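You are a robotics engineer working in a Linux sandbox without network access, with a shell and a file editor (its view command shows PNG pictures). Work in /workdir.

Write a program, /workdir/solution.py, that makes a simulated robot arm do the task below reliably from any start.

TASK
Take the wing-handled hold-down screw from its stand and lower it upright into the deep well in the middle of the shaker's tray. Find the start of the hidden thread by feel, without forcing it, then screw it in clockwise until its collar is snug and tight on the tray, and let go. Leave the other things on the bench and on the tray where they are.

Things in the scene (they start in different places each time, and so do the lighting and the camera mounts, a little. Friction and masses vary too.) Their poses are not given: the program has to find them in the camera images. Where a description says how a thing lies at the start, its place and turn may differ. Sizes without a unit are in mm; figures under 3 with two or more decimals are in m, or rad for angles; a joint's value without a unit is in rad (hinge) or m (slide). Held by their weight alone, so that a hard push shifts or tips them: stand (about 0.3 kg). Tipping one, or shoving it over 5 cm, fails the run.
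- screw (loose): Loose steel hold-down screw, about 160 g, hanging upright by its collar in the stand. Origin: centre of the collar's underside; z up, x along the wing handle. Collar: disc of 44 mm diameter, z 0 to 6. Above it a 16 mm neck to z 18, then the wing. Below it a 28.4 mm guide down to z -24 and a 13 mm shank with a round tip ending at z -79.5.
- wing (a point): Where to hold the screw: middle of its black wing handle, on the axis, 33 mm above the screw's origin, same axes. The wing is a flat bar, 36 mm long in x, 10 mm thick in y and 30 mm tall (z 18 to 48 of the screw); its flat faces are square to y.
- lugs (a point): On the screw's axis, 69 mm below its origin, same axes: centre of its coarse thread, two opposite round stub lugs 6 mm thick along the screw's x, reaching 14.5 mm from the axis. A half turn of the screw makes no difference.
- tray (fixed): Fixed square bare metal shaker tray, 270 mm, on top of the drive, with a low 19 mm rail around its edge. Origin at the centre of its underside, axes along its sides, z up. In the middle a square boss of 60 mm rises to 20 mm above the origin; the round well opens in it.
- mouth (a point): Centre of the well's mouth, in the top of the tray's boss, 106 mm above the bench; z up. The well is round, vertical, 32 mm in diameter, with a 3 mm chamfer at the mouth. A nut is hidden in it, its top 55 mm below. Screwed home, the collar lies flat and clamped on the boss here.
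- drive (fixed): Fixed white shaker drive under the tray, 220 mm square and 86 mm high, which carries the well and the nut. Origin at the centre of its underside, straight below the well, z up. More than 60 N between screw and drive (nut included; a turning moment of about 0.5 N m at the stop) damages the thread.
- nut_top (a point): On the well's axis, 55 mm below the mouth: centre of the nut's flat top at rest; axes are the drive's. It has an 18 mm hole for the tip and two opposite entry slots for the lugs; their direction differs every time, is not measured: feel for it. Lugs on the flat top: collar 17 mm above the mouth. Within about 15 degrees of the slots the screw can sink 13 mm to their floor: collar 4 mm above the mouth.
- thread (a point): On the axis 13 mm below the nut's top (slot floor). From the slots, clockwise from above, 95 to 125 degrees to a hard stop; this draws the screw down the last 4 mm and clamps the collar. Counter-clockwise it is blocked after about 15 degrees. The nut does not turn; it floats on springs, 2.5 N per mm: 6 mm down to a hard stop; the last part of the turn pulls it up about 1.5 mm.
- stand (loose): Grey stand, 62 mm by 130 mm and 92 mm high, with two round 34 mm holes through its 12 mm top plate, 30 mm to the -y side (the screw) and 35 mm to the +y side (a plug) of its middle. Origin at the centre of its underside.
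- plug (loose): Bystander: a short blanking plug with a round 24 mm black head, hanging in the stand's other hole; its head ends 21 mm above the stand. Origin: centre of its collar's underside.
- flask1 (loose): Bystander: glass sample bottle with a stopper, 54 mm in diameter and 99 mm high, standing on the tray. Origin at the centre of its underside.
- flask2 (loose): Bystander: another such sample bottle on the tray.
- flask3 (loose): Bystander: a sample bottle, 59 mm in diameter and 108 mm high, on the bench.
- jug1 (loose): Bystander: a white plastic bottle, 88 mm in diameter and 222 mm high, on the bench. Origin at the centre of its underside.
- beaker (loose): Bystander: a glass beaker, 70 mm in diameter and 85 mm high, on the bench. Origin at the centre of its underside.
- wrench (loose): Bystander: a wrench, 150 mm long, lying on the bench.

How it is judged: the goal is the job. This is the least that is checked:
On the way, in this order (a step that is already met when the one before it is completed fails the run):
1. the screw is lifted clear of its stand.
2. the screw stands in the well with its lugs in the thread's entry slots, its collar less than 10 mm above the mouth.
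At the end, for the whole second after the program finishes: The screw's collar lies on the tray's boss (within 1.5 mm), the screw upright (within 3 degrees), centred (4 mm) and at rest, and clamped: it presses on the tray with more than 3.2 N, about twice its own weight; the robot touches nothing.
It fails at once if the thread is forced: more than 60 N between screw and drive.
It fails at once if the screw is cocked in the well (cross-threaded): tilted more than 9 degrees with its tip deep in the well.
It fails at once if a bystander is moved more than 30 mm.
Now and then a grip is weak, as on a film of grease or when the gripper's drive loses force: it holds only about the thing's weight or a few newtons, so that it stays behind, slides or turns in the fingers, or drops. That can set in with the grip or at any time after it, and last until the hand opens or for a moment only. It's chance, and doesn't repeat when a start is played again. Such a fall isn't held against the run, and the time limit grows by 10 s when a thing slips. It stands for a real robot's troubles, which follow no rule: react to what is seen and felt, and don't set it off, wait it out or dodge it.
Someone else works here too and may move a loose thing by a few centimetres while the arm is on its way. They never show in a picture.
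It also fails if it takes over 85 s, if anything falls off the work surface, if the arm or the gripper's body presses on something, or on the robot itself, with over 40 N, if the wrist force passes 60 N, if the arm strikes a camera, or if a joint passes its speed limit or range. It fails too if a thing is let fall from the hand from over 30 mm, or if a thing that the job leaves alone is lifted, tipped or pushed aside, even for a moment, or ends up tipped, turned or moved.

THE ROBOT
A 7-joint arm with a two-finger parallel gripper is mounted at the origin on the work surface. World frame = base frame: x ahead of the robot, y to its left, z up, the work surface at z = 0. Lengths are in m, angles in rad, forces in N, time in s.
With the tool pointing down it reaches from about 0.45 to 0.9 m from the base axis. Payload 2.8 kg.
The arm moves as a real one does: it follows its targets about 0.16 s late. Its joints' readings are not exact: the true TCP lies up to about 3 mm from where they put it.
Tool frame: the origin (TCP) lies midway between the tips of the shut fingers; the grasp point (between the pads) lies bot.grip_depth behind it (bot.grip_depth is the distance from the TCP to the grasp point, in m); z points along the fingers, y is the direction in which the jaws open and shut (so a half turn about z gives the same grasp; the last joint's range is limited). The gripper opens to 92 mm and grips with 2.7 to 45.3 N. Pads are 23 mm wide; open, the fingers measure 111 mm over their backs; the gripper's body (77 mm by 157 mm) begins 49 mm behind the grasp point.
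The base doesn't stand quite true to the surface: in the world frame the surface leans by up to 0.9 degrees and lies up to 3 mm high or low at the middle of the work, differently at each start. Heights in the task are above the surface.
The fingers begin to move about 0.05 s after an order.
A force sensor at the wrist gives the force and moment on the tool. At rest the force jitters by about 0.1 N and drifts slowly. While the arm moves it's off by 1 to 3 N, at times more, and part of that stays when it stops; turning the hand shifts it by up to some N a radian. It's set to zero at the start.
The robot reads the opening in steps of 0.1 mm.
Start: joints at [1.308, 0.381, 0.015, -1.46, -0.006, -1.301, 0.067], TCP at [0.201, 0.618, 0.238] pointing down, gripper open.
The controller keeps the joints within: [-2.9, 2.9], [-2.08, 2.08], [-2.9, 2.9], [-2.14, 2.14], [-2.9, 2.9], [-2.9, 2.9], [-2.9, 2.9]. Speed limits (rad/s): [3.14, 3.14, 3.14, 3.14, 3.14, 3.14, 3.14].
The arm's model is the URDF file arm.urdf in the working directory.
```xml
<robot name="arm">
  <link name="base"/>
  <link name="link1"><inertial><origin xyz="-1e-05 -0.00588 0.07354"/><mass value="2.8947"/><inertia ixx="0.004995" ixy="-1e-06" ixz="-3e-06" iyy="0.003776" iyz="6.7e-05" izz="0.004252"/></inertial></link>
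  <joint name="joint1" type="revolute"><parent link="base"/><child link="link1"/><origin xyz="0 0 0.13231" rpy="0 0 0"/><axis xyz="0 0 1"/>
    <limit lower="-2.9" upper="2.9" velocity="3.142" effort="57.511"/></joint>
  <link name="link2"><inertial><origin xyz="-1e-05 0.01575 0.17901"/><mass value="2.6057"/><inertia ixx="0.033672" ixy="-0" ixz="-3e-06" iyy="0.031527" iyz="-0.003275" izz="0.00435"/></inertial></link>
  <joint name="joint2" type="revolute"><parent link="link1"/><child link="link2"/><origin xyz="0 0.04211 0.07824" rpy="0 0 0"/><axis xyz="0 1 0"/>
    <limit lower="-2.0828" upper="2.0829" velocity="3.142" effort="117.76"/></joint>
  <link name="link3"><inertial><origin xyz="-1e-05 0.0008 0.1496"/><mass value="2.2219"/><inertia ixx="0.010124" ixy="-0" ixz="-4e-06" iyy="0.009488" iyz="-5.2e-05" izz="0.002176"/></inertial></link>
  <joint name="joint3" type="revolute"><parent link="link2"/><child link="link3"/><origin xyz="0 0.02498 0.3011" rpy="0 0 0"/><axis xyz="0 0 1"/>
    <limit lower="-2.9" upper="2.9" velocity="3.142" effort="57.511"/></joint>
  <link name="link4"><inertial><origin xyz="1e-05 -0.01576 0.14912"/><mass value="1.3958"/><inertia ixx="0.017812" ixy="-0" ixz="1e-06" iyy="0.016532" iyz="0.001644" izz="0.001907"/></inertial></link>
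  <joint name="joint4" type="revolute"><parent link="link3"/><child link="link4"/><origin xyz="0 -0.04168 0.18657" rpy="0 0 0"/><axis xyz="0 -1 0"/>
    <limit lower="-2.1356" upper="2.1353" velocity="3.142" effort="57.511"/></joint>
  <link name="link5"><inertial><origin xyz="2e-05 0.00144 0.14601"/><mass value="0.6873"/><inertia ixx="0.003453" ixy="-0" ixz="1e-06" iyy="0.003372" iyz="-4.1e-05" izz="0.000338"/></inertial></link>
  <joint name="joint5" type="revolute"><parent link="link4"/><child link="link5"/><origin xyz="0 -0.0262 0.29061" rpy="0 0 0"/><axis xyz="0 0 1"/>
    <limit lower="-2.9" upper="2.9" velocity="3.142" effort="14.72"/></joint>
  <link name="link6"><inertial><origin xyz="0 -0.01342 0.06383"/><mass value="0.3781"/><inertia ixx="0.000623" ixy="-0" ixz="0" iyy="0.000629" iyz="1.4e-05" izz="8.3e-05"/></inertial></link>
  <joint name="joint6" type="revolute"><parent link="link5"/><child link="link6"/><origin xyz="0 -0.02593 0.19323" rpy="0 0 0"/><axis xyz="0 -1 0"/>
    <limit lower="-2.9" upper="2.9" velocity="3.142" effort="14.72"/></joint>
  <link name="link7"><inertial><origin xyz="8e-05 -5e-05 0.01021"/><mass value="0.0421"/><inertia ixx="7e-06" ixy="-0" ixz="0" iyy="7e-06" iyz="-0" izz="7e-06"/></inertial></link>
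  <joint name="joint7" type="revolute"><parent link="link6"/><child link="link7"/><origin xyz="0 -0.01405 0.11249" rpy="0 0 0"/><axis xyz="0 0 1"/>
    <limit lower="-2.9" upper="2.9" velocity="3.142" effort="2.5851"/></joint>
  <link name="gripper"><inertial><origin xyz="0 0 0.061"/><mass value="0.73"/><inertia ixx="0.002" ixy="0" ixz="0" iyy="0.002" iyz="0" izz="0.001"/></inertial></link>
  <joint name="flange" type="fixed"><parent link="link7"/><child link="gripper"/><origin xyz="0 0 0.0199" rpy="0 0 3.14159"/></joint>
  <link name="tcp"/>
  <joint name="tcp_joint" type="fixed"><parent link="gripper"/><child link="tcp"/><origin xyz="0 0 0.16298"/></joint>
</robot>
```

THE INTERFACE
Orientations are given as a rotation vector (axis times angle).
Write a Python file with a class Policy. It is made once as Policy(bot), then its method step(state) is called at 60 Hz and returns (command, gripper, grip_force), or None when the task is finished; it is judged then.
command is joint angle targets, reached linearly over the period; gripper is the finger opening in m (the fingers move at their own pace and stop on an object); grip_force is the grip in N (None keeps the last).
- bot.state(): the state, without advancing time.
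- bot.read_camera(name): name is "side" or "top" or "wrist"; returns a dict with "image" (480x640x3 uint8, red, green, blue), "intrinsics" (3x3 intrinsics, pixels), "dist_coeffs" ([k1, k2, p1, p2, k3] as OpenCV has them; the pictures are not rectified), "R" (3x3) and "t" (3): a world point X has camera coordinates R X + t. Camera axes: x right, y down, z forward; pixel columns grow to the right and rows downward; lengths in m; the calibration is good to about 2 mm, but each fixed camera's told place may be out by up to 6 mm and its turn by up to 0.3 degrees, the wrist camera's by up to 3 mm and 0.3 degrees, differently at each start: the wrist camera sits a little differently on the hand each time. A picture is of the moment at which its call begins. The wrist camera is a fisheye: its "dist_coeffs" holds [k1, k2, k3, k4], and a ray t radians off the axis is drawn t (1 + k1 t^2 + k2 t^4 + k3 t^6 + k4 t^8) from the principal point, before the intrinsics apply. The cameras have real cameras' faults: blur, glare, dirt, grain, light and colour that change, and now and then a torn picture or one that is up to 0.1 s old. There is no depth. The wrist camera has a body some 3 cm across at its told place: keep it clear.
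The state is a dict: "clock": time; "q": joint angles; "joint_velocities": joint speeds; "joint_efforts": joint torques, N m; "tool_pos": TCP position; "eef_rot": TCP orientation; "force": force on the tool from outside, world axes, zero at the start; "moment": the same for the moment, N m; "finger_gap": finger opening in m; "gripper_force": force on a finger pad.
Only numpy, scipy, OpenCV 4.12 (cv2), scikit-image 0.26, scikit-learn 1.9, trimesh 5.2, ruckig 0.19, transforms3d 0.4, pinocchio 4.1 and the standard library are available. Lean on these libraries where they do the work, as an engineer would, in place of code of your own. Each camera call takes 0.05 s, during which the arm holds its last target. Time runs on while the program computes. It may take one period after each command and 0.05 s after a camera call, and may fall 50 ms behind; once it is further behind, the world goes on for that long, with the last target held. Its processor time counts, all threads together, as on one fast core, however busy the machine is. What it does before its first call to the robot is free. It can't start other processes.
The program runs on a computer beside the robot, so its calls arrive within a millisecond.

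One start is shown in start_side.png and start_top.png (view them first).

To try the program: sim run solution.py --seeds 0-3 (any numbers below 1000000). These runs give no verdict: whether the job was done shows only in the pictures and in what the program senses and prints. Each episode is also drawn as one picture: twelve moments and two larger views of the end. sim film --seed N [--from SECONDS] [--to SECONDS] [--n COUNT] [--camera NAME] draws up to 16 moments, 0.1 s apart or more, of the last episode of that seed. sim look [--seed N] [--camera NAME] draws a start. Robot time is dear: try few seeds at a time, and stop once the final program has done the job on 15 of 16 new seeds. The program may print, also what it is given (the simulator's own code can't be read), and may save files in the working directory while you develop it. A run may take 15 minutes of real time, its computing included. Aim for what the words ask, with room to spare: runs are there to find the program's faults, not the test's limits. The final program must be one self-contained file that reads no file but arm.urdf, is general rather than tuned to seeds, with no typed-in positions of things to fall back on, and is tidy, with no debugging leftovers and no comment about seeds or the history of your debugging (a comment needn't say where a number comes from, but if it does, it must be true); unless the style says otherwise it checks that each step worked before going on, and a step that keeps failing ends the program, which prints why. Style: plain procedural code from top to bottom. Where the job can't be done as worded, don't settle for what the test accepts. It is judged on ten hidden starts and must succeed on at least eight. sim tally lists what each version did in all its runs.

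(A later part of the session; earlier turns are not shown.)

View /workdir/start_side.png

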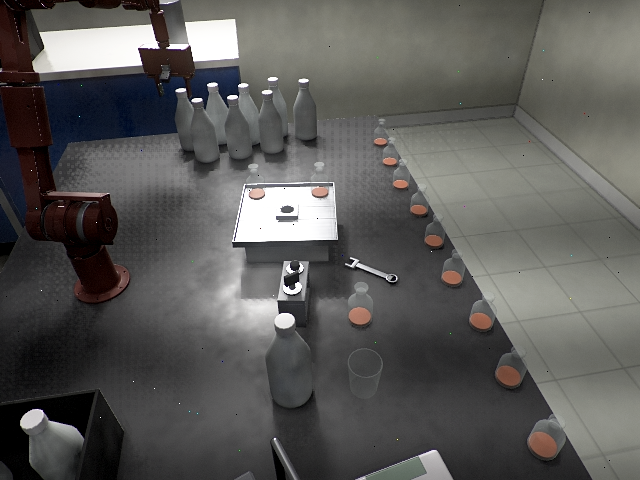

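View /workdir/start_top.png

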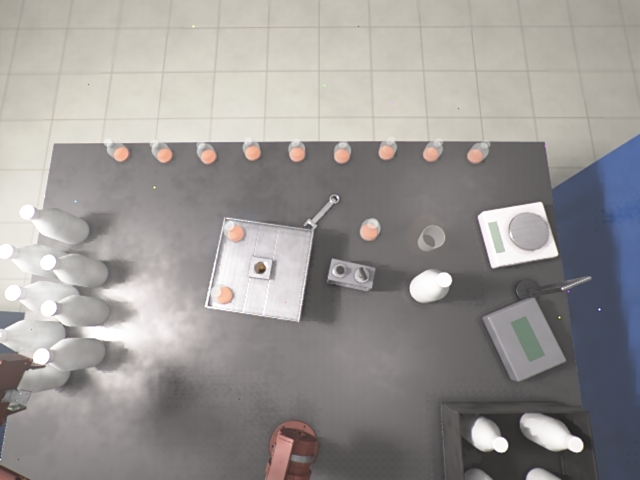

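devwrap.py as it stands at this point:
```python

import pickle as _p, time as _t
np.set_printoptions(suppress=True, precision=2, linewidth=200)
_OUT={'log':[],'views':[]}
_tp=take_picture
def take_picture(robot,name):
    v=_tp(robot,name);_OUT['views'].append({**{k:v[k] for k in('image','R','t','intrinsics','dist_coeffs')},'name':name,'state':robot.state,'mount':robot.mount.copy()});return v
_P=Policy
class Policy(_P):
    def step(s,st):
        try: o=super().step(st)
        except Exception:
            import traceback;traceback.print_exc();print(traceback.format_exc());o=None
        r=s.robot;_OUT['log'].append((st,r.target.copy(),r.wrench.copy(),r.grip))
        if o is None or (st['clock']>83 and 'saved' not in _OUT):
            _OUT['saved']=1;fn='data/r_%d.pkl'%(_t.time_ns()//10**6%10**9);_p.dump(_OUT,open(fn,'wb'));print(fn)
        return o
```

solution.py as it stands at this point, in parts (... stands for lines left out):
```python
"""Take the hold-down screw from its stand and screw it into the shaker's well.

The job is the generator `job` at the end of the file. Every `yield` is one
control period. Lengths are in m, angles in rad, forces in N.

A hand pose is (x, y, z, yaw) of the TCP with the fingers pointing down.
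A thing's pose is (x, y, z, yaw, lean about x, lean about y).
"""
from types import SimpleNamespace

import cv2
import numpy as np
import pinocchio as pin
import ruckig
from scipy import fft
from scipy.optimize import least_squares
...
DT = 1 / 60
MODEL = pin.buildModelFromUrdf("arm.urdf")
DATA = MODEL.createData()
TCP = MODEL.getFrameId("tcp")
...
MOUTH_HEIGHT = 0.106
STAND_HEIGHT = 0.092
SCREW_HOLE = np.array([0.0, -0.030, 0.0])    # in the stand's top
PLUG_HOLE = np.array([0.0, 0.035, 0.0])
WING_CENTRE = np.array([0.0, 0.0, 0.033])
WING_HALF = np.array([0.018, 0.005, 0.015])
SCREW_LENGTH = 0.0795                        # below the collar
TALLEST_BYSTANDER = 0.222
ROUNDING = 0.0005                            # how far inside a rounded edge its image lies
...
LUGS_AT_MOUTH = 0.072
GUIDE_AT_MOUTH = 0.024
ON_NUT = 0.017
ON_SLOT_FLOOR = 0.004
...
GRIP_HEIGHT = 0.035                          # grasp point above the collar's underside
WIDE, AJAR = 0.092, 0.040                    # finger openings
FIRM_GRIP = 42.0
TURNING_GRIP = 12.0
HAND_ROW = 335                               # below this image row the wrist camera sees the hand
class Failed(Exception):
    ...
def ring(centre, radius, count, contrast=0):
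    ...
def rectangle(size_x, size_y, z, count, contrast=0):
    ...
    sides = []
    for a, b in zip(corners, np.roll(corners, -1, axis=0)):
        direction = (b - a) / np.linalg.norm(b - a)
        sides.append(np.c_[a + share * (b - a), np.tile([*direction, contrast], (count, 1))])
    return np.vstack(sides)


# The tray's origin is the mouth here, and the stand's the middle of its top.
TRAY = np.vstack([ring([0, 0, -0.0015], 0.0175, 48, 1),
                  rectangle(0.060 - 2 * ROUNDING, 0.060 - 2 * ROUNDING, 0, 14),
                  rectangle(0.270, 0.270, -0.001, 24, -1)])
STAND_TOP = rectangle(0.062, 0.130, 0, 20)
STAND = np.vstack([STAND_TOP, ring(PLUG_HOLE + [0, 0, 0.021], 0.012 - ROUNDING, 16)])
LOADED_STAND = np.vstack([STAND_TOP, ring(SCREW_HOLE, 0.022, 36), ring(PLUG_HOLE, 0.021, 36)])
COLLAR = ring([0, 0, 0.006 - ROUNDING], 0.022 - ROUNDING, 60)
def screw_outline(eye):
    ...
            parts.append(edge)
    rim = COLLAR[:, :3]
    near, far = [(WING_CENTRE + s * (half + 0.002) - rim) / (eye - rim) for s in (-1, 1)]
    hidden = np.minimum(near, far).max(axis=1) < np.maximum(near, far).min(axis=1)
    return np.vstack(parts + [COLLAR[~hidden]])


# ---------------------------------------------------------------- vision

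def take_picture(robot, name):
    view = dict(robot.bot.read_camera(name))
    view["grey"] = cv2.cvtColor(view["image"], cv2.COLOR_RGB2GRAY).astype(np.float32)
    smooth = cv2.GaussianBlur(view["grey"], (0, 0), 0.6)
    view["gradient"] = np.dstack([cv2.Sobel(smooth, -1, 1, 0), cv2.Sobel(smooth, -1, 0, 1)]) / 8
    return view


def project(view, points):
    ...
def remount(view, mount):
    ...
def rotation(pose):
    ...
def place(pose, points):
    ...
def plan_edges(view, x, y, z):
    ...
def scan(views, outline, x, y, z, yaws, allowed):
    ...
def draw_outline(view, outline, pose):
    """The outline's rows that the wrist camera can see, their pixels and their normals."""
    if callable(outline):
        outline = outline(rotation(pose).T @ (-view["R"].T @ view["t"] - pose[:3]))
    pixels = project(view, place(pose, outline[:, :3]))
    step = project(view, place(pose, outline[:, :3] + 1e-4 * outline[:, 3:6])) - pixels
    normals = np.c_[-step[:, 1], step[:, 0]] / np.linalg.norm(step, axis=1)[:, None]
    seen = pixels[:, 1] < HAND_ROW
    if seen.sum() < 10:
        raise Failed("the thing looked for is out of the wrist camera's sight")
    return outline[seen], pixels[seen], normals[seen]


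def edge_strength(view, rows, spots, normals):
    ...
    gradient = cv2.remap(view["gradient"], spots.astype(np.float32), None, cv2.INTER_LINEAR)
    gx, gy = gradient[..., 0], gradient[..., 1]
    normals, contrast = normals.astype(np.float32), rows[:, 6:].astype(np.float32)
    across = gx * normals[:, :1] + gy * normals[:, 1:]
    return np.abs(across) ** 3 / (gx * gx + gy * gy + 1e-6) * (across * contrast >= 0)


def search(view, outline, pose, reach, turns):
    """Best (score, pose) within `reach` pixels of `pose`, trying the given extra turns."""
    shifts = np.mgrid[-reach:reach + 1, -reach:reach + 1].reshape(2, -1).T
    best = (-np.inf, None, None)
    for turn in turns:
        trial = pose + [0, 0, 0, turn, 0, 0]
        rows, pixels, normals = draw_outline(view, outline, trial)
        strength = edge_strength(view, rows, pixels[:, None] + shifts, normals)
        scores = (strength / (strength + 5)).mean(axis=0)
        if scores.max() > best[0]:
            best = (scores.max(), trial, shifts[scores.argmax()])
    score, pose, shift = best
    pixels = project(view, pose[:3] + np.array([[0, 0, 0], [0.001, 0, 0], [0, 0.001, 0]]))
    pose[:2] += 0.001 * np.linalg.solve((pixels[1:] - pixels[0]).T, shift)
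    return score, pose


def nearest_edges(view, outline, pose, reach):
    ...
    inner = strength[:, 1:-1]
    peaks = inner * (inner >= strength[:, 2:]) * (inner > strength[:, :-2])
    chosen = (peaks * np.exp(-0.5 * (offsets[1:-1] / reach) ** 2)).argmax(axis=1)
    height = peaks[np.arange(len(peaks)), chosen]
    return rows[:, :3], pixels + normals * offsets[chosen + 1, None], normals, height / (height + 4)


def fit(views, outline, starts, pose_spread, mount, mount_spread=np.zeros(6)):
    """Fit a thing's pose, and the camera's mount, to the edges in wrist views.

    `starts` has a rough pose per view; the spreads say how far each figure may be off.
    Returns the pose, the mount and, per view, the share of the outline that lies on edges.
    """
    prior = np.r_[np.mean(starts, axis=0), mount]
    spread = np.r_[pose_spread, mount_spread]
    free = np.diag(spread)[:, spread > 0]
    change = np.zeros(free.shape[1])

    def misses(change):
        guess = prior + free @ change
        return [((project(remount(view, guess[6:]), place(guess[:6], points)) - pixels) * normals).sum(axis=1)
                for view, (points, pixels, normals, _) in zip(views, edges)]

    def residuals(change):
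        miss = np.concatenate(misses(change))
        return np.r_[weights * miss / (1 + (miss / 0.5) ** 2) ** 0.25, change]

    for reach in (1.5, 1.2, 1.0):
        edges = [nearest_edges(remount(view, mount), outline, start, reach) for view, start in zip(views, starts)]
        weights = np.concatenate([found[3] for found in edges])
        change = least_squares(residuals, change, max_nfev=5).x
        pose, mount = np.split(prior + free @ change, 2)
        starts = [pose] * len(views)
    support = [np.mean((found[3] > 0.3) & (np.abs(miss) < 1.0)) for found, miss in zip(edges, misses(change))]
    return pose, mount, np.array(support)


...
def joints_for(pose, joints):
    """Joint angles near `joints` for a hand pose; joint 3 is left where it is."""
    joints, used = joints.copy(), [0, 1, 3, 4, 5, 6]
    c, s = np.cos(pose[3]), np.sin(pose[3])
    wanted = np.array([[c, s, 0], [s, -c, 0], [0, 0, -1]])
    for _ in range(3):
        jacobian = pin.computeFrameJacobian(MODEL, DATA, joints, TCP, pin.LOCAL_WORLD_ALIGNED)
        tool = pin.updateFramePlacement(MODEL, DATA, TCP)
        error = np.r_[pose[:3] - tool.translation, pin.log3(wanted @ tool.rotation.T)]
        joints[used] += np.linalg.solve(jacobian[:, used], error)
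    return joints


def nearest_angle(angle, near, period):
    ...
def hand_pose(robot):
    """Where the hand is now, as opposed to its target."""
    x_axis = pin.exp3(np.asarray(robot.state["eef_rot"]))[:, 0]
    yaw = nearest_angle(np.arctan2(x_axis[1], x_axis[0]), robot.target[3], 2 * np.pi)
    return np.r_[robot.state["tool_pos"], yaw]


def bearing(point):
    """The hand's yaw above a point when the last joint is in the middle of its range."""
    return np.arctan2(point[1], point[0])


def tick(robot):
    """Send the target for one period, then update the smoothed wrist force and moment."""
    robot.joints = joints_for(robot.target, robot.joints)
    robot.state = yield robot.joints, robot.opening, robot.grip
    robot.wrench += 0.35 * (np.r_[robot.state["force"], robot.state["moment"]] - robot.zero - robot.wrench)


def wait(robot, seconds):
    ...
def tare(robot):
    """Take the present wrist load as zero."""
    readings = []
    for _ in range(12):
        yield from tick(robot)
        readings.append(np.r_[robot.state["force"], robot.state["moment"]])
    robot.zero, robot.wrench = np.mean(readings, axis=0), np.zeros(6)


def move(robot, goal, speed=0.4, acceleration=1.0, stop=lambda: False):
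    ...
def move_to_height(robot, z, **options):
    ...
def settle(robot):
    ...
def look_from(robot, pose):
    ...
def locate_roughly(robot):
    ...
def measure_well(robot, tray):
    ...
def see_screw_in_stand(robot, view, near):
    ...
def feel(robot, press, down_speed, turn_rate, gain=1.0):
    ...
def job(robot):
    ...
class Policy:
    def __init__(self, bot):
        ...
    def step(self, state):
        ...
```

```bash
cd /workdir; cat > part_head.py <<'E'
"""Take the hold-down screw from its stand and screw it into the shaker's well.

The job is the generator `job` near the end of the file; every `yield` is one
control period. Lengths are in m, angles in rad, forces in N, moments in N m.

A pose is (x, y, z, yaw, lean about x, lean about y). The hand's frame has its
origin at the TCP, z up (against the fingers) and x along the pads.
"""
from types import SimpleNamespace

import cv2
import numpy as np
import pinocchio as pin
import ruckig
from scipy import fft
from scipy.optimize import least_squares

cv2.setNumThreads(1)

DT = 1 / 60
MODEL = pin.buildModelFromUrdf("arm.urdf")
DATA = MODEL.createData()
TCP = MODEL.getFrameId("tcp")
FINGERS_DOWN = np.diag([1.0, -1.0, -1.0])    # between the tool frame and the hand's frame

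# Sizes of the things.
MOUTH_HEIGHT = 0.106
STAND_HEIGHT = 0.092
TALLEST_BYSTANDER = 0.222
SCREW_HOLE = np.array([0.0, -0.030, 0.0])    # from the middle of the stand's top
PLUG_HOLE = np.array([0.0, 0.035, 0.0])
WING_CENTRE = np.array([0.0, 0.0, 0.033])
WING_HALF = np.array([0.018, 0.005, 0.015])
WING_TOP = 0.048
COLLAR_RADIUS = 0.022
SCREW_LENGTH = 0.0795                        # below the collar
ROUNDING = 0.0005                            # a rounded edge is seen this far inside its corner

# Heights of the collar above the mouth.
LUGS_AT_MOUTH = 0.072
GUIDE_AT_MOUTH = 0.024
ON_NUT = 0.017
IN_SLOTS = 0.009                             # lower than this, the lugs are well inside the nut

# The hand.
GRIP_HEIGHT = 0.035                          # grasp point above the collar's underside
WIDE, AJAR = 0.092, 0.046                    # finger openings
FIRM_GRIP = 42.0
TURNING_GRIP = 15.0                          # light, so that the jaws yield to a hard twist
WRIST_RANGE = np.radians(161)                # either way from the middle of the last joint
LOWEST_START = np.radians(-18)               # from here on, the wrist can finish the thread
HAND_ROW, FINGER_ROW = 335, 288              # wrist-image rows where the hand, the shut fingers hide things

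# Feeling.
PRESS = 6.0                                  # on the nut, while searching and sinking
SNUG_MOMENT = 0.18                           # the thread takes harm at about 0.5


class Failed(Exception):
    """A step cannot be completed; the text says why."""

E
python - <<'E'
s=open('part_vis.py').read()
a=s.index("# The tray's origin is the mouth here");b=s.index("# ---------------------------------------------------------------- vision")
s=s[:a]+'''# The tray's origin is the mouth here, and the stand's is the middle of its top.
TRAY = np.vstack([ring([0, 0, -0.0015], 0.0175, 48, 1),
                  rectangle(0.060 - 2 * ROUNDING, 0.060 - 2 * ROUNDING, 0, 14),
                  rectangle(0.270, 0.270, -0.001, 24, -1)])
STAND = rectangle(0.062, 0.130, 0, 20)
LOADED_STAND = np.vstack([STAND, ring(SCREW_HOLE, COLLAR_RADIUS, 36), ring(PLUG_HOLE, 0.021, 36)])
PLUG_HEAD = ring(PLUG_HOLE + [0, 0, 0.018], 0.012, 32, 1)
COLLAR = ring([0, 0, 0.006 - ROUNDING], COLLAR_RADIUS - ROUNDING, 60)
TIP_AND_LUG = np.vstack([ring([0, 0, -0.073], 0.0065, 20)[[2, 3, 4, 5, -5, -4, -3, -2]],
                         ring([0.0115, 0, -0.069], 0.003, 20)[-5:], ring([0.0115, 0, -0.069], 0.003, 20)[:6]])


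def wing_outline(eye):
    """The wing's silhouette as seen from `eye`, in the screw's frame."""
    half = WING_HALF - ROUNDING
    edges = []
    for along in range(3):
        i, j = (along + 1) % 3, (along + 2) % 3
        for side_i, side_j in ((1, 1), (1, -1), (-1, 1), (-1, -1)):
            sees_i = side_i * (eye - WING_CENTRE)[i] > half[i]
            sees_j = side_j * (eye - WING_CENTRE)[j] > half[j]
            if sees_i == sees_j:
                continue
            edge = np.zeros((int(half[along] / 0.0012) + 2, 7))
            edge[:, i], edge[:, j] = side_i * half[i], side_j * half[j]
            edge[:, along] = np.linspace(-0.8, 0.8, len(edge)) * half[along]
            edge[:, :3] += WING_CENTRE
            edge[:, 3 + along] = side_i * side_j * (1 if sees_i else -1)
            edge[:, 6] = 1
            edges.append(edge)
    return np.vstack(edges)


def screw_outline(eye):
    """The wing and the part of the collar's rim that it does not hide."""
    rim = COLLAR[:, :3]
    low, high = [(WING_CENTRE + side * (WING_HALF + 0.0015) - rim) / (eye - rim) for side in (-1, 1)]
    hidden = np.minimum(low, high).max(axis=1) < np.maximum(low, high).min(axis=1)
    return np.vstack([wing_outline(eye), COLLAR[~hidden]])


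def hanging_outline(eye):
    """The screw in mid-air, where its tip and one lug show past the collar."""
    points = TIP_AND_LUG[:, :3]
    at_collar = points + (eye - points) * points[:, 2:] / (points[:, 2:] - eye[2])
    return np.vstack([screw_outline(eye), TIP_AND_LUG[np.hypot(*at_collar[:, :2].T) > COLLAR_RADIUS]])


'''+s[b:]
s=s.replace('''    view = dict(robot.bot.read_camera(name))
''','''    view = dict(robot.bot.read_camera(name), last_row=HAND_ROW)
''').replace("seen = pixels[:, 1] < HAND_ROW\n    if seen.sum() < 10:\n        raise Failed(\"the thing looked for is out of the wrist camera's sight\")","seen = pixels[:, 1] < max(view[\"last_row\"], np.sort(pixels[:, 1])[10])")
s=s.replace('''def fit(views, outline, starts, pose_spread, mount, mount_spread=np.zeros(6)):
    """Fit a thing's pose, and the camera's mount, to the edges in wrist views.

    `starts` has a rough pose per view; the spreads say how far each figure may be off.
    Returns the pose, the mount and, per view, the share of the outline that lies on edges.
    """
    prior = np.r_[np.mean(starts, axis=0), mount]
''','''def fit(views, outline, starts, pose_spread, mount_spread=(0,) * 6):
    """Fit a thing's pose, and an error of the camera's mount, to the edges in wrist views.

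    `starts` has a rough pose per view; the spreads say how far each figure may be off.
    Returns the pose, the mount and, per view, the share of the outline that lies on edges.
    """
    mount = np.zeros(6)
    prior = np.r_[np.mean(starts, axis=0), mount]
''')
s=s.replace('''    return view


def project''','''    return remount(view, robot.mount) if name == "wrist" else view


def project''')
s=s.replace("def search(view, outline, pose, reach, turns):","def search(view, outline, pose, reach, degrees=(0,)):").replace("trying the given extra turns.","also turning it by the given degrees.").replace("for turn in turns:\n        trial","for turn in np.radians(degrees):\n        trial")
open('part_vis.py','w').write(s)
E
cat > part_mot.py <<'E'

# ---------------------------------------------------------------- motion

def joints_for(pose, joints):
    """Joint angles near `joints` for a hand pose; joint 3 is left where it is."""
    joints, used = joints.copy(), [0, 1, 3, 4, 5, 6]
    wanted = rotation(pose) @ FINGERS_DOWN
    for _ in range(3):
        jacobian = pin.computeFrameJacobian(MODEL, DATA, joints, TCP, pin.LOCAL_WORLD_ALIGNED)
        tool = pin.updateFramePlacement(MODEL, DATA, TCP)
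        error = np.r_[pose[:3] - tool.translation, pin.log3(wanted @ tool.rotation.T)]
        joints[used] += np.linalg.solve(jacobian[:, used], error)
    return joints


def nearest_angle(angle, near, period):
    return near + (angle - near + period / 2) % period - period / 2


def hand_rotation(robot):
    return pin.exp3(np.asarray(robot.state["eef_rot"])) @ FINGERS_DOWN


def hand_pose(robot):
    """Where the hand is now, as opposed to its target."""
    turn = hand_rotation(robot)
    yaw = nearest_angle(np.arctan2(turn[1, 0], turn[0, 0]), robot.target[3], 2 * np.pi)
    return np.r_[robot.state["tool_pos"], yaw, -turn[1, 2], turn[0, 2]]


def middle_yaw(point):
    """The hand's yaw above a point when the last joint is in the middle of its range."""
    sideways = sum(joint.translation[1] for joint in MODEL.jointPlacements)
    return np.arctan2(point[1], point[0]) - np.arcsin(sideways / np.hypot(point[0], point[1]))


def above(thing, z, yaw):
    return np.r_[thing[:2], z, yaw, thing[4:]]


def tick(robot):
    """Send the target for one period, then update the smoothed wrist force and moment."""
    robot.joints = joints_for(robot.target, robot.joints)
    robot.state = yield robot.joints, robot.opening, robot.grip
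    robot.load += 0.35 * (np.r_[robot.state["force"], robot.state["moment"]] - robot.zero - robot.load)


def wait(robot, seconds):
    for _ in range(round(seconds / DT)):
        yield from tick(robot)


def tare(robot):
    """Take the present wrist load as zero."""
    readings = []
    for _ in range(12):
        yield from tick(robot)
        readings.append(np.r_[robot.state["force"], robot.state["moment"]])
    robot.zero, robot.load = np.mean(readings, axis=0), np.zeros(6)


def move(robot, goal, speed=0.4, acceleration=1.0, stop=lambda: False):
    """Move in a straight line. If `stop` comes true, halt where the hand is and return False."""
    order = ruckig.InputParameter(6)
    order.current_position, order.target_position = list(robot.target), list(goal)
    order.max_velocity = [speed] * 3 + [1.9, 0.3, 0.3]
    order.max_acceleration = [acceleration] * 3 + [4.5, 2.0, 2.0]
    order.max_jerk = [5 * acceleration] * 3 + [30.0] * 3
    order.synchronization = ruckig.Synchronization.Phase
    path = ruckig.Trajectory(6)
    ruckig.Ruckig(6).calculate(order, path)
    for t in np.arange(DT, path.duration + DT, DT):
        robot.target = np.array(path.at_time(min(t, path.duration))[0])
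        yield from tick(robot)
        if stop():
            robot.target[:3] = robot.state["tool_pos"]
            return False
    return True


def move_to_height(robot, z, **options):
    return (yield from move(robot, above(robot.target, z, robot.target[3]), **options))


def settle(robot):
    """Wait for the hand to rest on its target, and long enough that no older picture can turn up."""
    for _ in range(45):
        error = hand_pose(robot) - robot.target
        if np.linalg.norm(error[:3]) < 0.0006 and abs(error[3]) < 0.004:
            break
        yield from tick(robot)
    yield from wait(robot, 0.12)


def look_from(robot, pose):
    yield from move(robot, pose)
    yield from settle(robot)
    return take_picture(robot, "wrist")


def feel(robot, down_speed, turn_rate):
    """One period of sinking and turning while giving way to the well's side.

    The side load is read from the wrist moment, which drifts far less than the force.
    """
    push = np.array([-robot.load[4], robot.load[3]])
    size = np.linalg.norm(push)
    robot.target[:2] += DT * np.clip(0.010 * (size - 0.1), 0, 0.004) * push / (size + 1e-9)
    robot.target[:3] -= DT * down_speed * rotation(robot.target)[:, 2]
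    robot.target[3] += DT * turn_rate
    yield from tick(robot)


def pressing_speed(robot, top_speed):
    """Downward speed that dies away as the hand comes to press with PRESS."""
    return top_speed * np.clip(1 - robot.load[2] / PRESS, -1, 1)

E
cat > part_job.py <<'E'

# ---------------------------------------------------------------- finding things

def locate_roughly(robot, name, outline, z, degrees, ruled_out=()):
    """Rough pose of a thing within the arm's reach, from the two fixed cameras.

    `ruled_out` lists squares, as (pose, half width), where it is known not to be.
    """
    x, y = 0.20 + 0.003 * np.arange(256), -0.60 + 0.003 * np.arange(400)
    grid = np.stack(np.meshgrid(x, y, indexing="ij"), axis=2)
    distance = np.linalg.norm(grid, axis=2)
    allowed = (distance > 0.36) & (distance < 0.90)
    for pose, half in ruled_out:
        allowed &= np.abs((grid - pose[:2]) @ rotation(pose)[:2, :2]).max(axis=2) > half
    for _ in range(4):
        views = [take_picture(robot, camera) for camera in ("top", "side")]
        score, pose = scan(views, outline, x, y, z, np.radians(degrees), allowed)
        print("rough", name, score, pose)  #D
        if score > 0.18:
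            return pose
        yield from wait(robot, 0.4)
    raise Failed(f"the fixed cameras do not show the {name}")


def locate_stand(robot, tray, misses):
    ruled_out = [(tray, 0.155)] + [(miss, 0.03) for miss in misses]
    return (yield from locate_roughly(robot, "stand", LOADED_STAND, STAND_HEIGHT, range(0, 360, 6), ruled_out))


def measure_well(robot, tray):
    """The mouth's pose. Turning the hand above it also shows how the camera really sits."""
    views, starts = [], []
    for turn in (2.0, 0.0, -2.0, -1.0, 1.0, 2.6):
        view = yield from look_from(robot, above(tray, MOUTH_HEIGHT + 0.06, middle_yaw(tray) + turn))
        views.append(view)
        starts.append(search(view, TRAY, tray, 18, range(-3, 4))[1])
        if len(views) < 3:
            continue
        well, mount, support = fit(views, TRAY, starts, [0.02, 0.02, 0.005, 0.1, 0.008, 0.008],
                                   [0.002] * 3 + [0.003] * 3)
        print("well", well * 1e3, mount * 1e3, support)  #D
        if support.min() > 0.4:
            robot.mount = mount
            return well
        del views[support.argmin()], starts[support.argmin()]
    raise Failed("the wrist camera cannot make out the well")


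def refine_screw(view, screw, reach, degrees, height_spread=0.0):
    """The standing screw's pose near a guess, or None if it is not there."""
    _, screw = search(view, screw_outline, screw, reach, degrees)
    screw, _, support = fit([view], screw_outline, [screw], [0.01, 0.01, height_spread, 0.1, 0, 0])
    print("  screw", screw * 1e3, support)  #D
    return screw if support[0] > 0.5 else None


def see_screw_in_stand(view, near):
    """Poses of the stand, which may have been moved from `near`, and of the screw (None if unseen)."""
    x, y = [centre + 0.002 * np.arange(-88, 88) for centre in near[:2]]
    allowed = np.hypot(*np.meshgrid(x - near[0], y - near[1], indexing="ij")) < 0.09
    _, stand = scan([view], LOADED_STAND, x, y, near[2], np.radians(range(0, 180, 4)), allowed)
    stand[4:] = near[4:]
    _, stand = search(view, STAND, stand, 6, range(-4, 5, 2))
    stand, _, support = fit([view], STAND, [stand], [0.01, 0.01, 0.004, 0.1, 0, 0])
    print("  stand", stand * 1e3, support)  #D
    if support[0] < 0.45:
        return near, None
    options = []
    for either_way in (stand, stand + [0, 0, 0, np.pi, 0, 0]):
        hole = np.r_[place(either_way, SCREW_HOLE), 0, stand[4:]]
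        wing_score, screw = search(view, wing_outline, hole, 3, range(0, 180, 6))
        options.append((wing_score + search(view, PLUG_HEAD, either_way, 3)[0], either_way, screw))
    print("  flip", [round(float(o[0]), 2) for o in options])  #D
    _, stand, screw = max(options, key=lambda option: option[0])
    return stand, refine_screw(view, screw, 3, (-6, -3, 0, 3, 6))


def see_screw_in_well(view, well):
    """The pose of the screw standing at some depth in the well, or None."""
    _, screw = max((search(view, screw_outline, well + [0, 0, height, 0, 0, 0], 2, range(0, 180, 6))
                    for height in (0, 0.004, ON_NUT)), key=lambda option: option[0])
    return refine_screw(view, screw, 4, (-6, -3, 0, 3, 6), 0.002)


def proper_hold(robot):
    """The screw's pose in the hand's frame when it is gripped as intended."""
    return np.array([0, 0, robot.bot.grip_depth - GRIP_HEIGHT, 0, 0, 0])


def see_hold(robot, outline):
    """The screw's pose in the hand's frame: it can slide along the pads and swing between them."""
    yield from wait(robot, 0.1)
    turn, position = hand_rotation(robot), robot.state["tool_pos"]
    view = take_picture(robot, "wrist")
    view.update(R=view["R"] @ turn, t=view["R"] @ position + view["t"], last_row=FINGER_ROW)
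    options = []
    for slide in np.arange(-0.024, 0.019, 0.003):
        for swing in np.radians(range(-9, 10, 3)):
            hold = proper_hold(robot) + [(slide - GRIP_HEIGHT) * swing, 0, slide, 0, 0, swing]
            score, hold = search(view, outline, hold, 1)
            options.append((score - abs(slide) * 2 - abs(swing) * 0.3, hold))
    start = max(options, key=lambda option: option[0])[1]
    hold, _, support = fit([view], outline, [start], [0.001, 0.001, 0.002, 0, 0, 0.02])
    print("  hold", (hold - proper_hold(robot)) * 1e3, support)  #D
    return hold if support[0] > 0.4 else robot.hold


# ---------------------------------------------------------------- holding the screw

def grip_is_sound(robot):
    """The pads lie flat on the wing and press as ordered."""
    flat = abs(robot.state["finger_gap"] - 2 * WING_HALF[1]) < 0.0012
    return flat and robot.state["gripper_force"] > 0.5 * TURNING_GRIP


def screw_is_lost(robot):
    return robot.state["finger_gap"] < WING_HALF[1]


def has_slipped(robot, hold):
    shift = np.abs(hold - proper_hold(robot))
    return shift[0] > 0.003 or shift[2] > 0.005 or shift[5] > np.radians(3)


def collar_height(robot, well):
    return place(hand_pose(robot), robot.hold[:3])[2] - well[2]


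def open_hand(robot):
    robot.opening = AJAR
    yield from wait(robot, 0.5)


def grasp(robot, screw, near_yaw):
    """Close the hand on the wing, after a last look. Returns whether it holds."""
    yaw = nearest_angle(screw[3], near_yaw, np.pi)
    robot.opening, robot.grip = AJAR, FIRM_GRIP
    yield from move(robot, above(screw, robot.target[2], yaw))
    view = yield from look_from(robot, above(screw, screw[2] + WING_TOP + 0.012, yaw))
    again = refine_screw(view, screw, 5, (-4, 0, 4))
    if again is None or np.linalg.norm(again[:2] - screw[:2]) > 0.004:
        print("The screw is no longer where it was seen.")
        return False
    screw = (screw + again) / 2
    yield from tare(robot)
    goal = np.r_[place(screw, -proper_hold(robot)[:3]), nearest_angle(screw[3], yaw, np.pi), screw[4:]]
    if not (yield from move(robot, goal, speed=0.04, stop=lambda: robot.load[2] > 6)):
        print("The hand met something on its way down to the wing.")
        return False
    yield from settle(robot)
    yield from tare(robot)
    robot.opening, robot.hold = 0.0, proper_hold(robot)
    yield from wait(robot, 0.6)
    if not grip_is_sound(robot):
        print("The grip on the wing is not sound.")
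    return grip_is_sound(robot)


def lift_from_stand(robot):
    """Lift the screw clear. If the grip gives way while it is in its hole, put it back and return False."""
    bottom = robot.target[2]
    yield from move_to_height(robot, bottom + 0.018, speed=0.08)
    yield from settle(robot)
    hold = yield from see_hold(robot, screw_outline)
    if grip_is_sound(robot) and not has_slipped(robot, hold):
        yield from move_to_height(robot, bottom + SCREW_LENGTH, speed=0.1, stop=lambda: not grip_is_sound(robot))
        if grip_is_sound(robot) or (robot.target[2] > bottom + 0.05 and not screw_is_lost(robot)):
            return True
    print("The screw slipped as it was lifted.")
    if not screw_is_lost(robot):
        yield from move_to_height(robot, bottom, speed=0.03, stop=lambda: robot.load[2] > 4 or screw_is_lost(robot))
    return False


def take_screw(robot, well, stand):
    """Find the screw in its stand, grasp it and lift it clear."""
    overview, close_up = TALLEST_BYSTANDER + 0.02, STAND_HEIGHT + WING_TOP + 0.04
    misses = []
    for _ in range(5):
        robot.opening = WIDE
        yield from move_to_height(robot, overview)
        stand[4:] = well[4:]
        view = yield from look_from(robot, above(stand, overview, middle_yaw(stand)))
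        stand, screw = see_screw_in_stand(view, stand)
        if screw is None:
            # Look from the other side, in case of glare.
            view = yield from look_from(robot, above(stand, overview, middle_yaw(stand) + 1.6))
            stand, screw = see_screw_in_stand(view, stand)
        if screw is None:
            print("The screw is not to be seen where the stand was thought to be.")
            misses.append(stand)
            yield from move(robot, above(well, overview, middle_yaw(well)))
            stand = yield from locate_stand(robot, well, misses)
            continue

        # Seen side-on, the wing's middle is measured best.
        side_on = nearest_angle(screw[3] + np.pi / 2, middle_yaw(screw), np.pi)
        view = yield from look_from(robot, above(screw, close_up, side_on))
        stand, closer = see_screw_in_stand(view, stand)
        screw = screw if closer is None else closer
        if (yield from grasp(robot, screw, middle_yaw(screw))) and (yield from lift_from_stand(robot)):
            return
        yield from open_hand(robot)
        yield from move_to_height(robot, max(close_up, robot.target[2]), speed=0.15)
    raise Failed("could not take the screw from its stand")


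def carry_to_well(robot, well):
    """Carry the screw over the tallest bystander to just above the mouth."""
    reach_down = SCREW_LENGTH - robot.hold[2]
    yaw = middle_yaw(well) + LOWEST_START
    yield from move_to_height(robot, TALLEST_BYSTANDER + reach_down + 0.01)
    yield from move(robot, above(well, robot.target[2], yaw), acceleration=0.7)
    yield from move_to_height(robot, well[2] + reach_down + 0.03, acceleration=0.7)


# ---------------------------------------------------------------- the well and the thread

def line_up(robot, well, height):
    """The hand pose that holds the screw on the well's axis, its collar at `height`."""
    yaw, swing = robot.target[3], robot.hold[5]
    pose = np.r_[0, 0, 0, yaw, well[4:] + swing * np.array([np.sin(yaw), -np.cos(yaw)])]
    pose[:3] = place(well, np.array([0, 0, height])) - place(pose, robot.hold[:3])
    return pose


def sink(robot, well):
    """Lower the screw until it rests on something, or leaves the hand."""
    resting = 0
    for _ in range(round(10 / DT)):
        height = collar_height(robot, well)
        in_the_clear = height > LUGS_AT_MOUTH + 0.008 or GUIDE_AT_MOUTH + 0.008 < height < LUGS_AT_MOUTH - 0.008
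        yield from feel(robot, pressing_speed(robot, 0.03 if in_the_clear else 0.012), 0)
        resting = resting + 1 if robot.load[2] > 0.6 * PRESS else 0
        # Higher up than the nut, allow time to slide off a chamfer.
        if resting * DT > (0.15 if height < ON_NUT + 0.002 else 1.5) or height < -0.004 or screw_is_lost(robot):
            return


def lower_into_well(robot, well):
    """Lower the screw until its lugs stand on the nut or in its slots."""
    for _ in range(3):
        yield from settle(robot)
        if screw_is_lost(robot):
            print("The screw has left the hand.")
            return
        hold = yield from see_hold(robot, hanging_outline)
        robot.hold = hold if has_slipped(robot, hold) else proper_hold(robot)
        yield from tare(robot)
        yield from move(robot, line_up(robot, well, SCREW_LENGTH + 0.005), speed=0.1)
        yield from sink(robot, well)
        print("contact", robot.state["clock"], collar_height(robot, well))  #D
        if screw_is_lost(robot) or collar_height(robot, well) < ON_NUT + 0.005:
            return
        print("The screw stopped short of the nut.")
        hold = yield from see_hold(robot, screw_outline)
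        if place(hand_pose(robot), hold[:3])[2] - well[2] < ON_NUT + 0.005:
            robot.hold = hold
            return
        yield from move(robot, line_up(robot, well, SCREW_LENGTH + 0.015), speed=0.06)
    raise Failed("the screw will not go down the well")


def find_slots(robot, well):
    """Turn the screw on the nut under light pressure until the load drops, then follow it down.

    Counter-clockwise comes first, which leaves the wrist room for the thread.
    """
    middle = middle_yaw(well)
    for direction, end in ((1, middle + WRIST_RANGE), (-1, middle + LOWEST_START)):
        while collar_height(robot, well) > IN_SLOTS and direction * (end - robot.target[3]) > 0:
            if not grip_is_sound(robot):
                return False
            if robot.load[2] < 0.45 * PRESS:
                yield from sink(robot, well)
                print("sunk", robot.state["clock"], collar_height(robot, well), np.degrees(robot.target[3] - middle))  #D
            elif abs(robot.load[5]) > SNUG_MOMENT:
                return False
            yield from feel(robot, pressing_speed(robot, 0.005), direction * 0.6)
    if collar_height(robot, well) > IN_SLOTS:
        return False
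    yield from sink(robot, well)
    # Fingers that slide down the wing feel the same as lugs that sink.
    return grip_is_sound(robot) and not has_slipped(robot, (yield from see_hold(robot, screw_outline)))


def turn_to_stop(robot, well):
    """Turn clockwise, following the screw down, until snug. Returns the angle turned, or None."""
    start, last_yaw = hand_pose(robot)[3], middle_yaw(well) - WRIST_RANGE
    robot.grip = TURNING_GRIP
    while robot.load[5] < SNUG_MOMENT and grip_is_sound(robot) and robot.target[3] > last_yaw:
        off_band = np.clip(robot.load[2], 2.0, 5.0) - robot.load[2]
        rate = 0.5 if start - robot.target[3] < np.radians(70) and robot.load[5] < SNUG_MOMENT / 2 else 0.25
        yield from feel(robot, np.clip(0.0006 * off_band, -0.003, 0.003), -rate)
    snug = robot.load[5] >= SNUG_MOMENT and grip_is_sound(robot)
    robot.target[3] = hand_pose(robot)[3]
    print("stop", snug, robot.state["clock"], collar_height(robot, well), np.degrees(start - robot.target[3]))  #D
    yield from wait(robot, 0.3)
    return start - robot.target[3] if snug else None


def let_go_and_look(robot, well):
    """Open the hand, lift it off the wing and return the screw's pose in the well."""
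    yield from open_hand(robot)
    clear = well[2] + ON_NUT + WING_TOP + 0.015
    yield from move_to_height(robot, max(clear, robot.target[2]), speed=0.15)
    robot.opening = WIDE
    for yaw in (robot.target[3], middle_yaw(well) + 1.0, middle_yaw(well) - 1.0):
        screw = see_screw_in_well((yield from look_from(robot, above(well, clear, yaw))), well)
        if screw is not None:
            return screw
    raise Failed("the screw is neither in the hand nor to be seen in the well")


def screw_home(robot, well):
    """Find the thread, tighten the screw and let go; after any mishap, take a fresh grip and go on."""
    holding = grip_is_sound(robot) and not has_slipped(robot, robot.hold)
    earlier_stop = None
    for _ in range(5):
        turned = None
        if holding and (yield from find_slots(robot, well)):
            turned = yield from turn_to_stop(robot, well)
        stop = robot.target[3]
        screw = yield from let_go_and_look(robot, well)
        print("final", (screw - well) * 1e3, np.degrees(nearest_angle(screw[3], stop, np.pi) - stop))  #D
        if turned is not None:
            # A stop is the thread's end if a full thread led to it, or if a fresh grip meets it again.
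            met_again = earlier_stop is not None and abs(nearest_angle(earlier_stop, stop, np.pi) - stop) < 0.1
            stayed = abs(nearest_angle(screw[3], stop, np.pi) - stop) < 0.15 and screw[2] - well[2] < IN_SLOTS
            if stayed and (turned > np.radians(85) or met_again):
                return
            earlier_stop = stop
        print("The screw is not known to be home; taking a fresh grip.")
        holding = yield from grasp(robot, screw, middle_yaw(well) + LOWEST_START + np.pi / 2)
    raise Failed("could not screw the screw home")


# ---------------------------------------------------------------- the job

def job(robot):
    tray = yield from locate_roughly(robot, "tray", TRAY, MOUTH_HEIGHT, range(-45, 45, 3))
    stand = yield from locate_stand(robot, tray, [])
    yield from move_to_height(robot, TALLEST_BYSTANDER + 0.06)
    yield from move(robot, above(tray, robot.target[2], middle_yaw(tray) + 2.0), speed=0.35)
    well = yield from measure_well(robot, tray)
    yield from take_screw(robot, well, stand)
    yield from carry_to_well(robot, well)
    yield from lower_into_well(robot, well)
    yield from screw_home(robot, well)
    print("Done: the screw is tight and let go.")

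E
cat > part_tail.py <<'E'

class Policy:
    def __init__(self, bot):
        state = bot.state()
        robot = SimpleNamespace(
            bot=bot, state=state,
            joints=np.array(state["q"]), target=np.zeros(6), opening=WIDE, grip=FIRM_GRIP,    # what is ordered
            zero=np.zeros(6), load=np.zeros(6),    # wrist force and moment: tare, and the rest smoothed
            mount=np.zeros(6),                     # the wrist camera's error of place and turn
            hold=None)                             # the screw's pose in the hand
        robot.target = hand_pose(robot)
        self.robot, self.job, self.started = robot, job(robot), False

    def step(self, state):
        try:
            command = self.job.send(state if self.started else None)
        except StopIteration:
            return None
        except Failed as reason:
            print("Stopped:", reason)
            return None
        self.started = True
        return command
E
sed -i 's/r.wrench.copy/r.load.copy/' devwrap.py
cat > mk.sh <<'E'
cat part_head.py part_vis.py part_mot.py part_job.py part_tail.py > full.py; grep -v '#D$' full.py > solution.py; cat full.py devwrap.py > dev.py
E
sh mk.sh
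cat > off.py <<'E'
import pickle,glob,numpy as np,time
from full import *
import full
np.set_printoptions(suppress=True, precision=2, linewidth=200)
def rb(v,mount): 
    return SimpleNamespace(bot=SimpleNamespace(read_camera=lambda n:v,grip_depth=.0115),mount=mount,state=v['state'],hold=None)
full.wait=lambda r,t:iter(())
def run(g):
    try:
        while 1: next(g)
    except StopIteration as e: return e.value
E
cat > v7.py <<'E'
from off import *
for f,well,st in zip(sorted(glob.glob('data/r_*')),([.6159,.1102,.1063,0,0,.015],[.4938,.2256,.1082,0,.009,0]),([.535,-.169,.092,0,0,0],[.512,-.132,.092,0,0,0])):
    V=[v for v in pickle.load(open(f,'rb'))['views'] if v['name']=='wrist'];print(f)
    for v in V[3:6]: see_screw_in_stand(take_picture(rb(v,v['mount']),'wrist'),np.array(st))
    for v,o in zip(V[7:10],(screw_outline,hanging_outline,screw_outline)):
        t=time.time();run(see_hold(rb(v,v['mount']),o));print(time.time()-t)
    t=time.time();see_screw_in_well(take_picture(rb(V[-1],V[-1]['mount']),'wrist'),np.array(well));print(time.time()-t)
for f in sorted(glob.glob('data/p_*')):
    d=pickle.load(open(f,'rb'));print(f)
    for v in d['views'][3:]: see_screw_in_stand(take_picture(rb(v,np.zeros(6)),'wrist'),np.r_[d['screw'],.092,0,0,0])
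E
python v7.py
```

```text
data/r_217560749.pkl
  stand [ 533.92 -169.04   93.91  198.29    0.      0.  ] [0.86]
  flip [1.45, 0.95]
  screw [ 540.44 -198.38   93.91 1010.14    0.      0.  ] [0.85]
  stand [ 533.23 -169.69   93.98  201.75    0.      0.  ] [0.84]
  flip [1.14, 0.59]
  screw [ 540.11 -198.51   93.98 1013.76    0.      0.  ] [0.94]
  stand [ 534.73 -168.72   94.9   203.      0.      0.  ] [0.99]
  flip [1.46, 0.74]
  screw [ 539.97 -198.09   94.9  1073.36    0.      0.  ] [0.84]
  hold [ -1.13   0.39  -3.13   0.     0.   -12.37] [0.75]
0.14335918426513672
  hold [-0.04  0.66  0.39  0.    0.   -1.74] [0.72]
0.13136863708496094
  hold [  0.58   0.73  -0.5    0.     0.   -15.61] [0.7]
0.12759780883789062
  screw [ 614.89  110.99  106.04 1763.55    0.     15.  ] [0.83]
0.10486960411071777
data/r_217579693.pkl
  stand [ 511.8  -132.03   91.73 3023.08    0.      0.  ] [0.94]
  flip [0.81, 1.26]
  screw [ 507.81 -161.92   91.73 2718.47    0.      0.  ] [0.9]
  stand [ 511.45 -131.61   91.98 3019.5     0.      0.  ] [1.]
  flip [0.73, 1.4]
  screw [ 507.46 -161.84   91.98 2680.32    0.      0.  ] [0.81]
  stand [ 512.11 -132.09   92.01 3022.36    0.      0.  ] [0.9]
  flip [0.72, 1.02]
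  screw [ 507.95 -163.17   92.01 2803.89    0.      0.  ] [0.67]
  hold [  0.91   0.98   0.01   0.     0.   -49.19] [0.79]
0.11404752731323242
  hold [ 0.3   0.87 -0.09  0.    0.   -4.93] [0.55]
0.11734127998352051
  hold [  1.78   1.05  -0.22   0.     0.   -59.41] [0.57]
0.10590505599975586
  screw [494.01 225.4  106.04 819.8    9.     0.  ] [0.77]
0.09740352630615234
data/p_1799217010350714533.pkl
  stand [ 560.2  -165.     95.2   168.07    0.      0.  ] [1.]
  flip [1.62, 0.84]
  screw [ 565.15 -194.5    95.2   141.62    0.      0.  ] [0.88]
  stand [ 560.39 -165.4    95.5   169.16    0.      0.  ] [0.91]
  flip [1.25, 0.78]
  screw [ 565.55 -194.61   95.5   157.37    0.      0.  ] [0.78]
  stand [ 563.92 -163.79   94.85  168.76    0.      0.  ] [0.95]
  flip [1.43, 0.62]
  screw [ 569.09 -193.61   94.85  197.12    0.      0.  ] [0.89]
  stand [ 562.31 -159.99   94.93  167.61    0.      0.  ] [1.]
  flip [1.31, 0.7]
  screw [ 567.34 -189.45   94.93  158.15    0.      0.  ] [0.9]
  stand [ 562.36 -159.98   94.75  169.41    0.      0.  ] [0.89]
  flip [1.34, 0.82]
  screw [ 567.32 -189.56   94.75  160.63    0.      0.  ] [0.8]
data/p_1799217011595290707.pkl
  stand [ 534.98 -170.4    96.5   203.94    0.      0.  ] [0.99]
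  flip [1.48, 0.83]
  screw [ 540.96 -199.46   96.5  1102.31    0.      0.  ] [0.93]
  stand [ 535.11 -170.14   95.13  204.7     0.      0.  ] [0.95]
  flip [1.41, 0.71]
  screw [ 541.17 -199.63   95.13 1077.7     0.      0.  ] [0.92]
  stand [ 533.89 -168.36   94.46  201.8     0.      0.  ] [0.85]
  flip [1.33, 0.77]
  screw [ 540.91 -197.78   94.46 1017.14    0.      0.  ] [0.81]
  stand [ 533.01 -168.03   95.27  203.39    0.      0.  ] [0.94]
  flip [1.37, 0.83]
  screw [ 538.97 -197.49   95.27 1075.81    0.      0.  ] [0.77]
  stand [ 533.04 -168.19   94.41  203.38    0.      0.  ] [0.88]
  flip [1.27, 0.69]
  screw [ 539.04 -197.87   94.41 1080.9     0.      0.  ] [0.8]
data/p_1799217012824512118.pkl
  stand [ 509.86 -132.67   94.32 3022.33    0.      0.  ] [0.99]
  flip [0.96, 1.55]
  screw [ 505.51 -162.65   94.32 2636.55    0.      0.  ] [0.77]
  stand [ 510.12 -132.82   93.91 3022.64    0.      0.  ] [0.91]
  flip [0.77, 1.38]
  screw [ 505.98 -162.83   93.91 2635.74    0.      0.  ] [0.66]
  stand [ 511.6  -133.99   92.03 3021.36    0.      0.  ] [0.93]
  flip [0.74, 1.24]
  screw [ 507.72 -163.95   92.03 2722.57    0.      0.  ] [0.8]
  stand [ 513.4  -132.32   91.88 3017.68    0.      0.  ] [0.94]
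  flip [0.75, 1.35]
  screw [ 509.61 -162.34   91.88 2633.95    0.      0.  ] [0.92]
  stand [ 513.35 -132.2    92.25 3018.4     0.      0.  ] [0.93]
  flip [0.82, 1.25]
  screw [ 509.82 -162.7    92.25 2606.04    0.      0.  ] [0.69]
data/p_1799217014189042688.pkl
  stand [ 510.7  -296.3    92.59 2747.24    0.      0.  ] [1.]
  flip [0.88, 1.63]
  screw [ 498.54 -323.91   92.59  308.63    0.      0.  ] [0.8]
  stand [ 510.7  -296.5    91.99 2747.35    0.      0.  ] [0.86]
  flip [0.77, 1.16]
  screw [ 498.61 -324.13   91.99  303.57    0.      0.  ] [0.78]
  stand [ 513.75 -294.75   90.74 2747.54    0.      0.  ] [0.97]
  flip [0.81, 1.64]
  screw [ 502.03 -322.81   90.74  302.55    0.      0.  ] [0.96]
  stand [ 512.64 -291.54   91.   2746.4     0.      0.  ] [0.93]
  flip [0.81, 1.38]
  screw [ 500.44 -319.47   91.    303.44    0.      0.  ] [0.83]
  stand [ 512.77 -291.66   90.61 2744.19    0.      0.  ] [0.89]
  flip [0.82, 1.35]
  screw [ 500.42 -319.57   90.61  295.51    0.      0.  ] [0.8]
```

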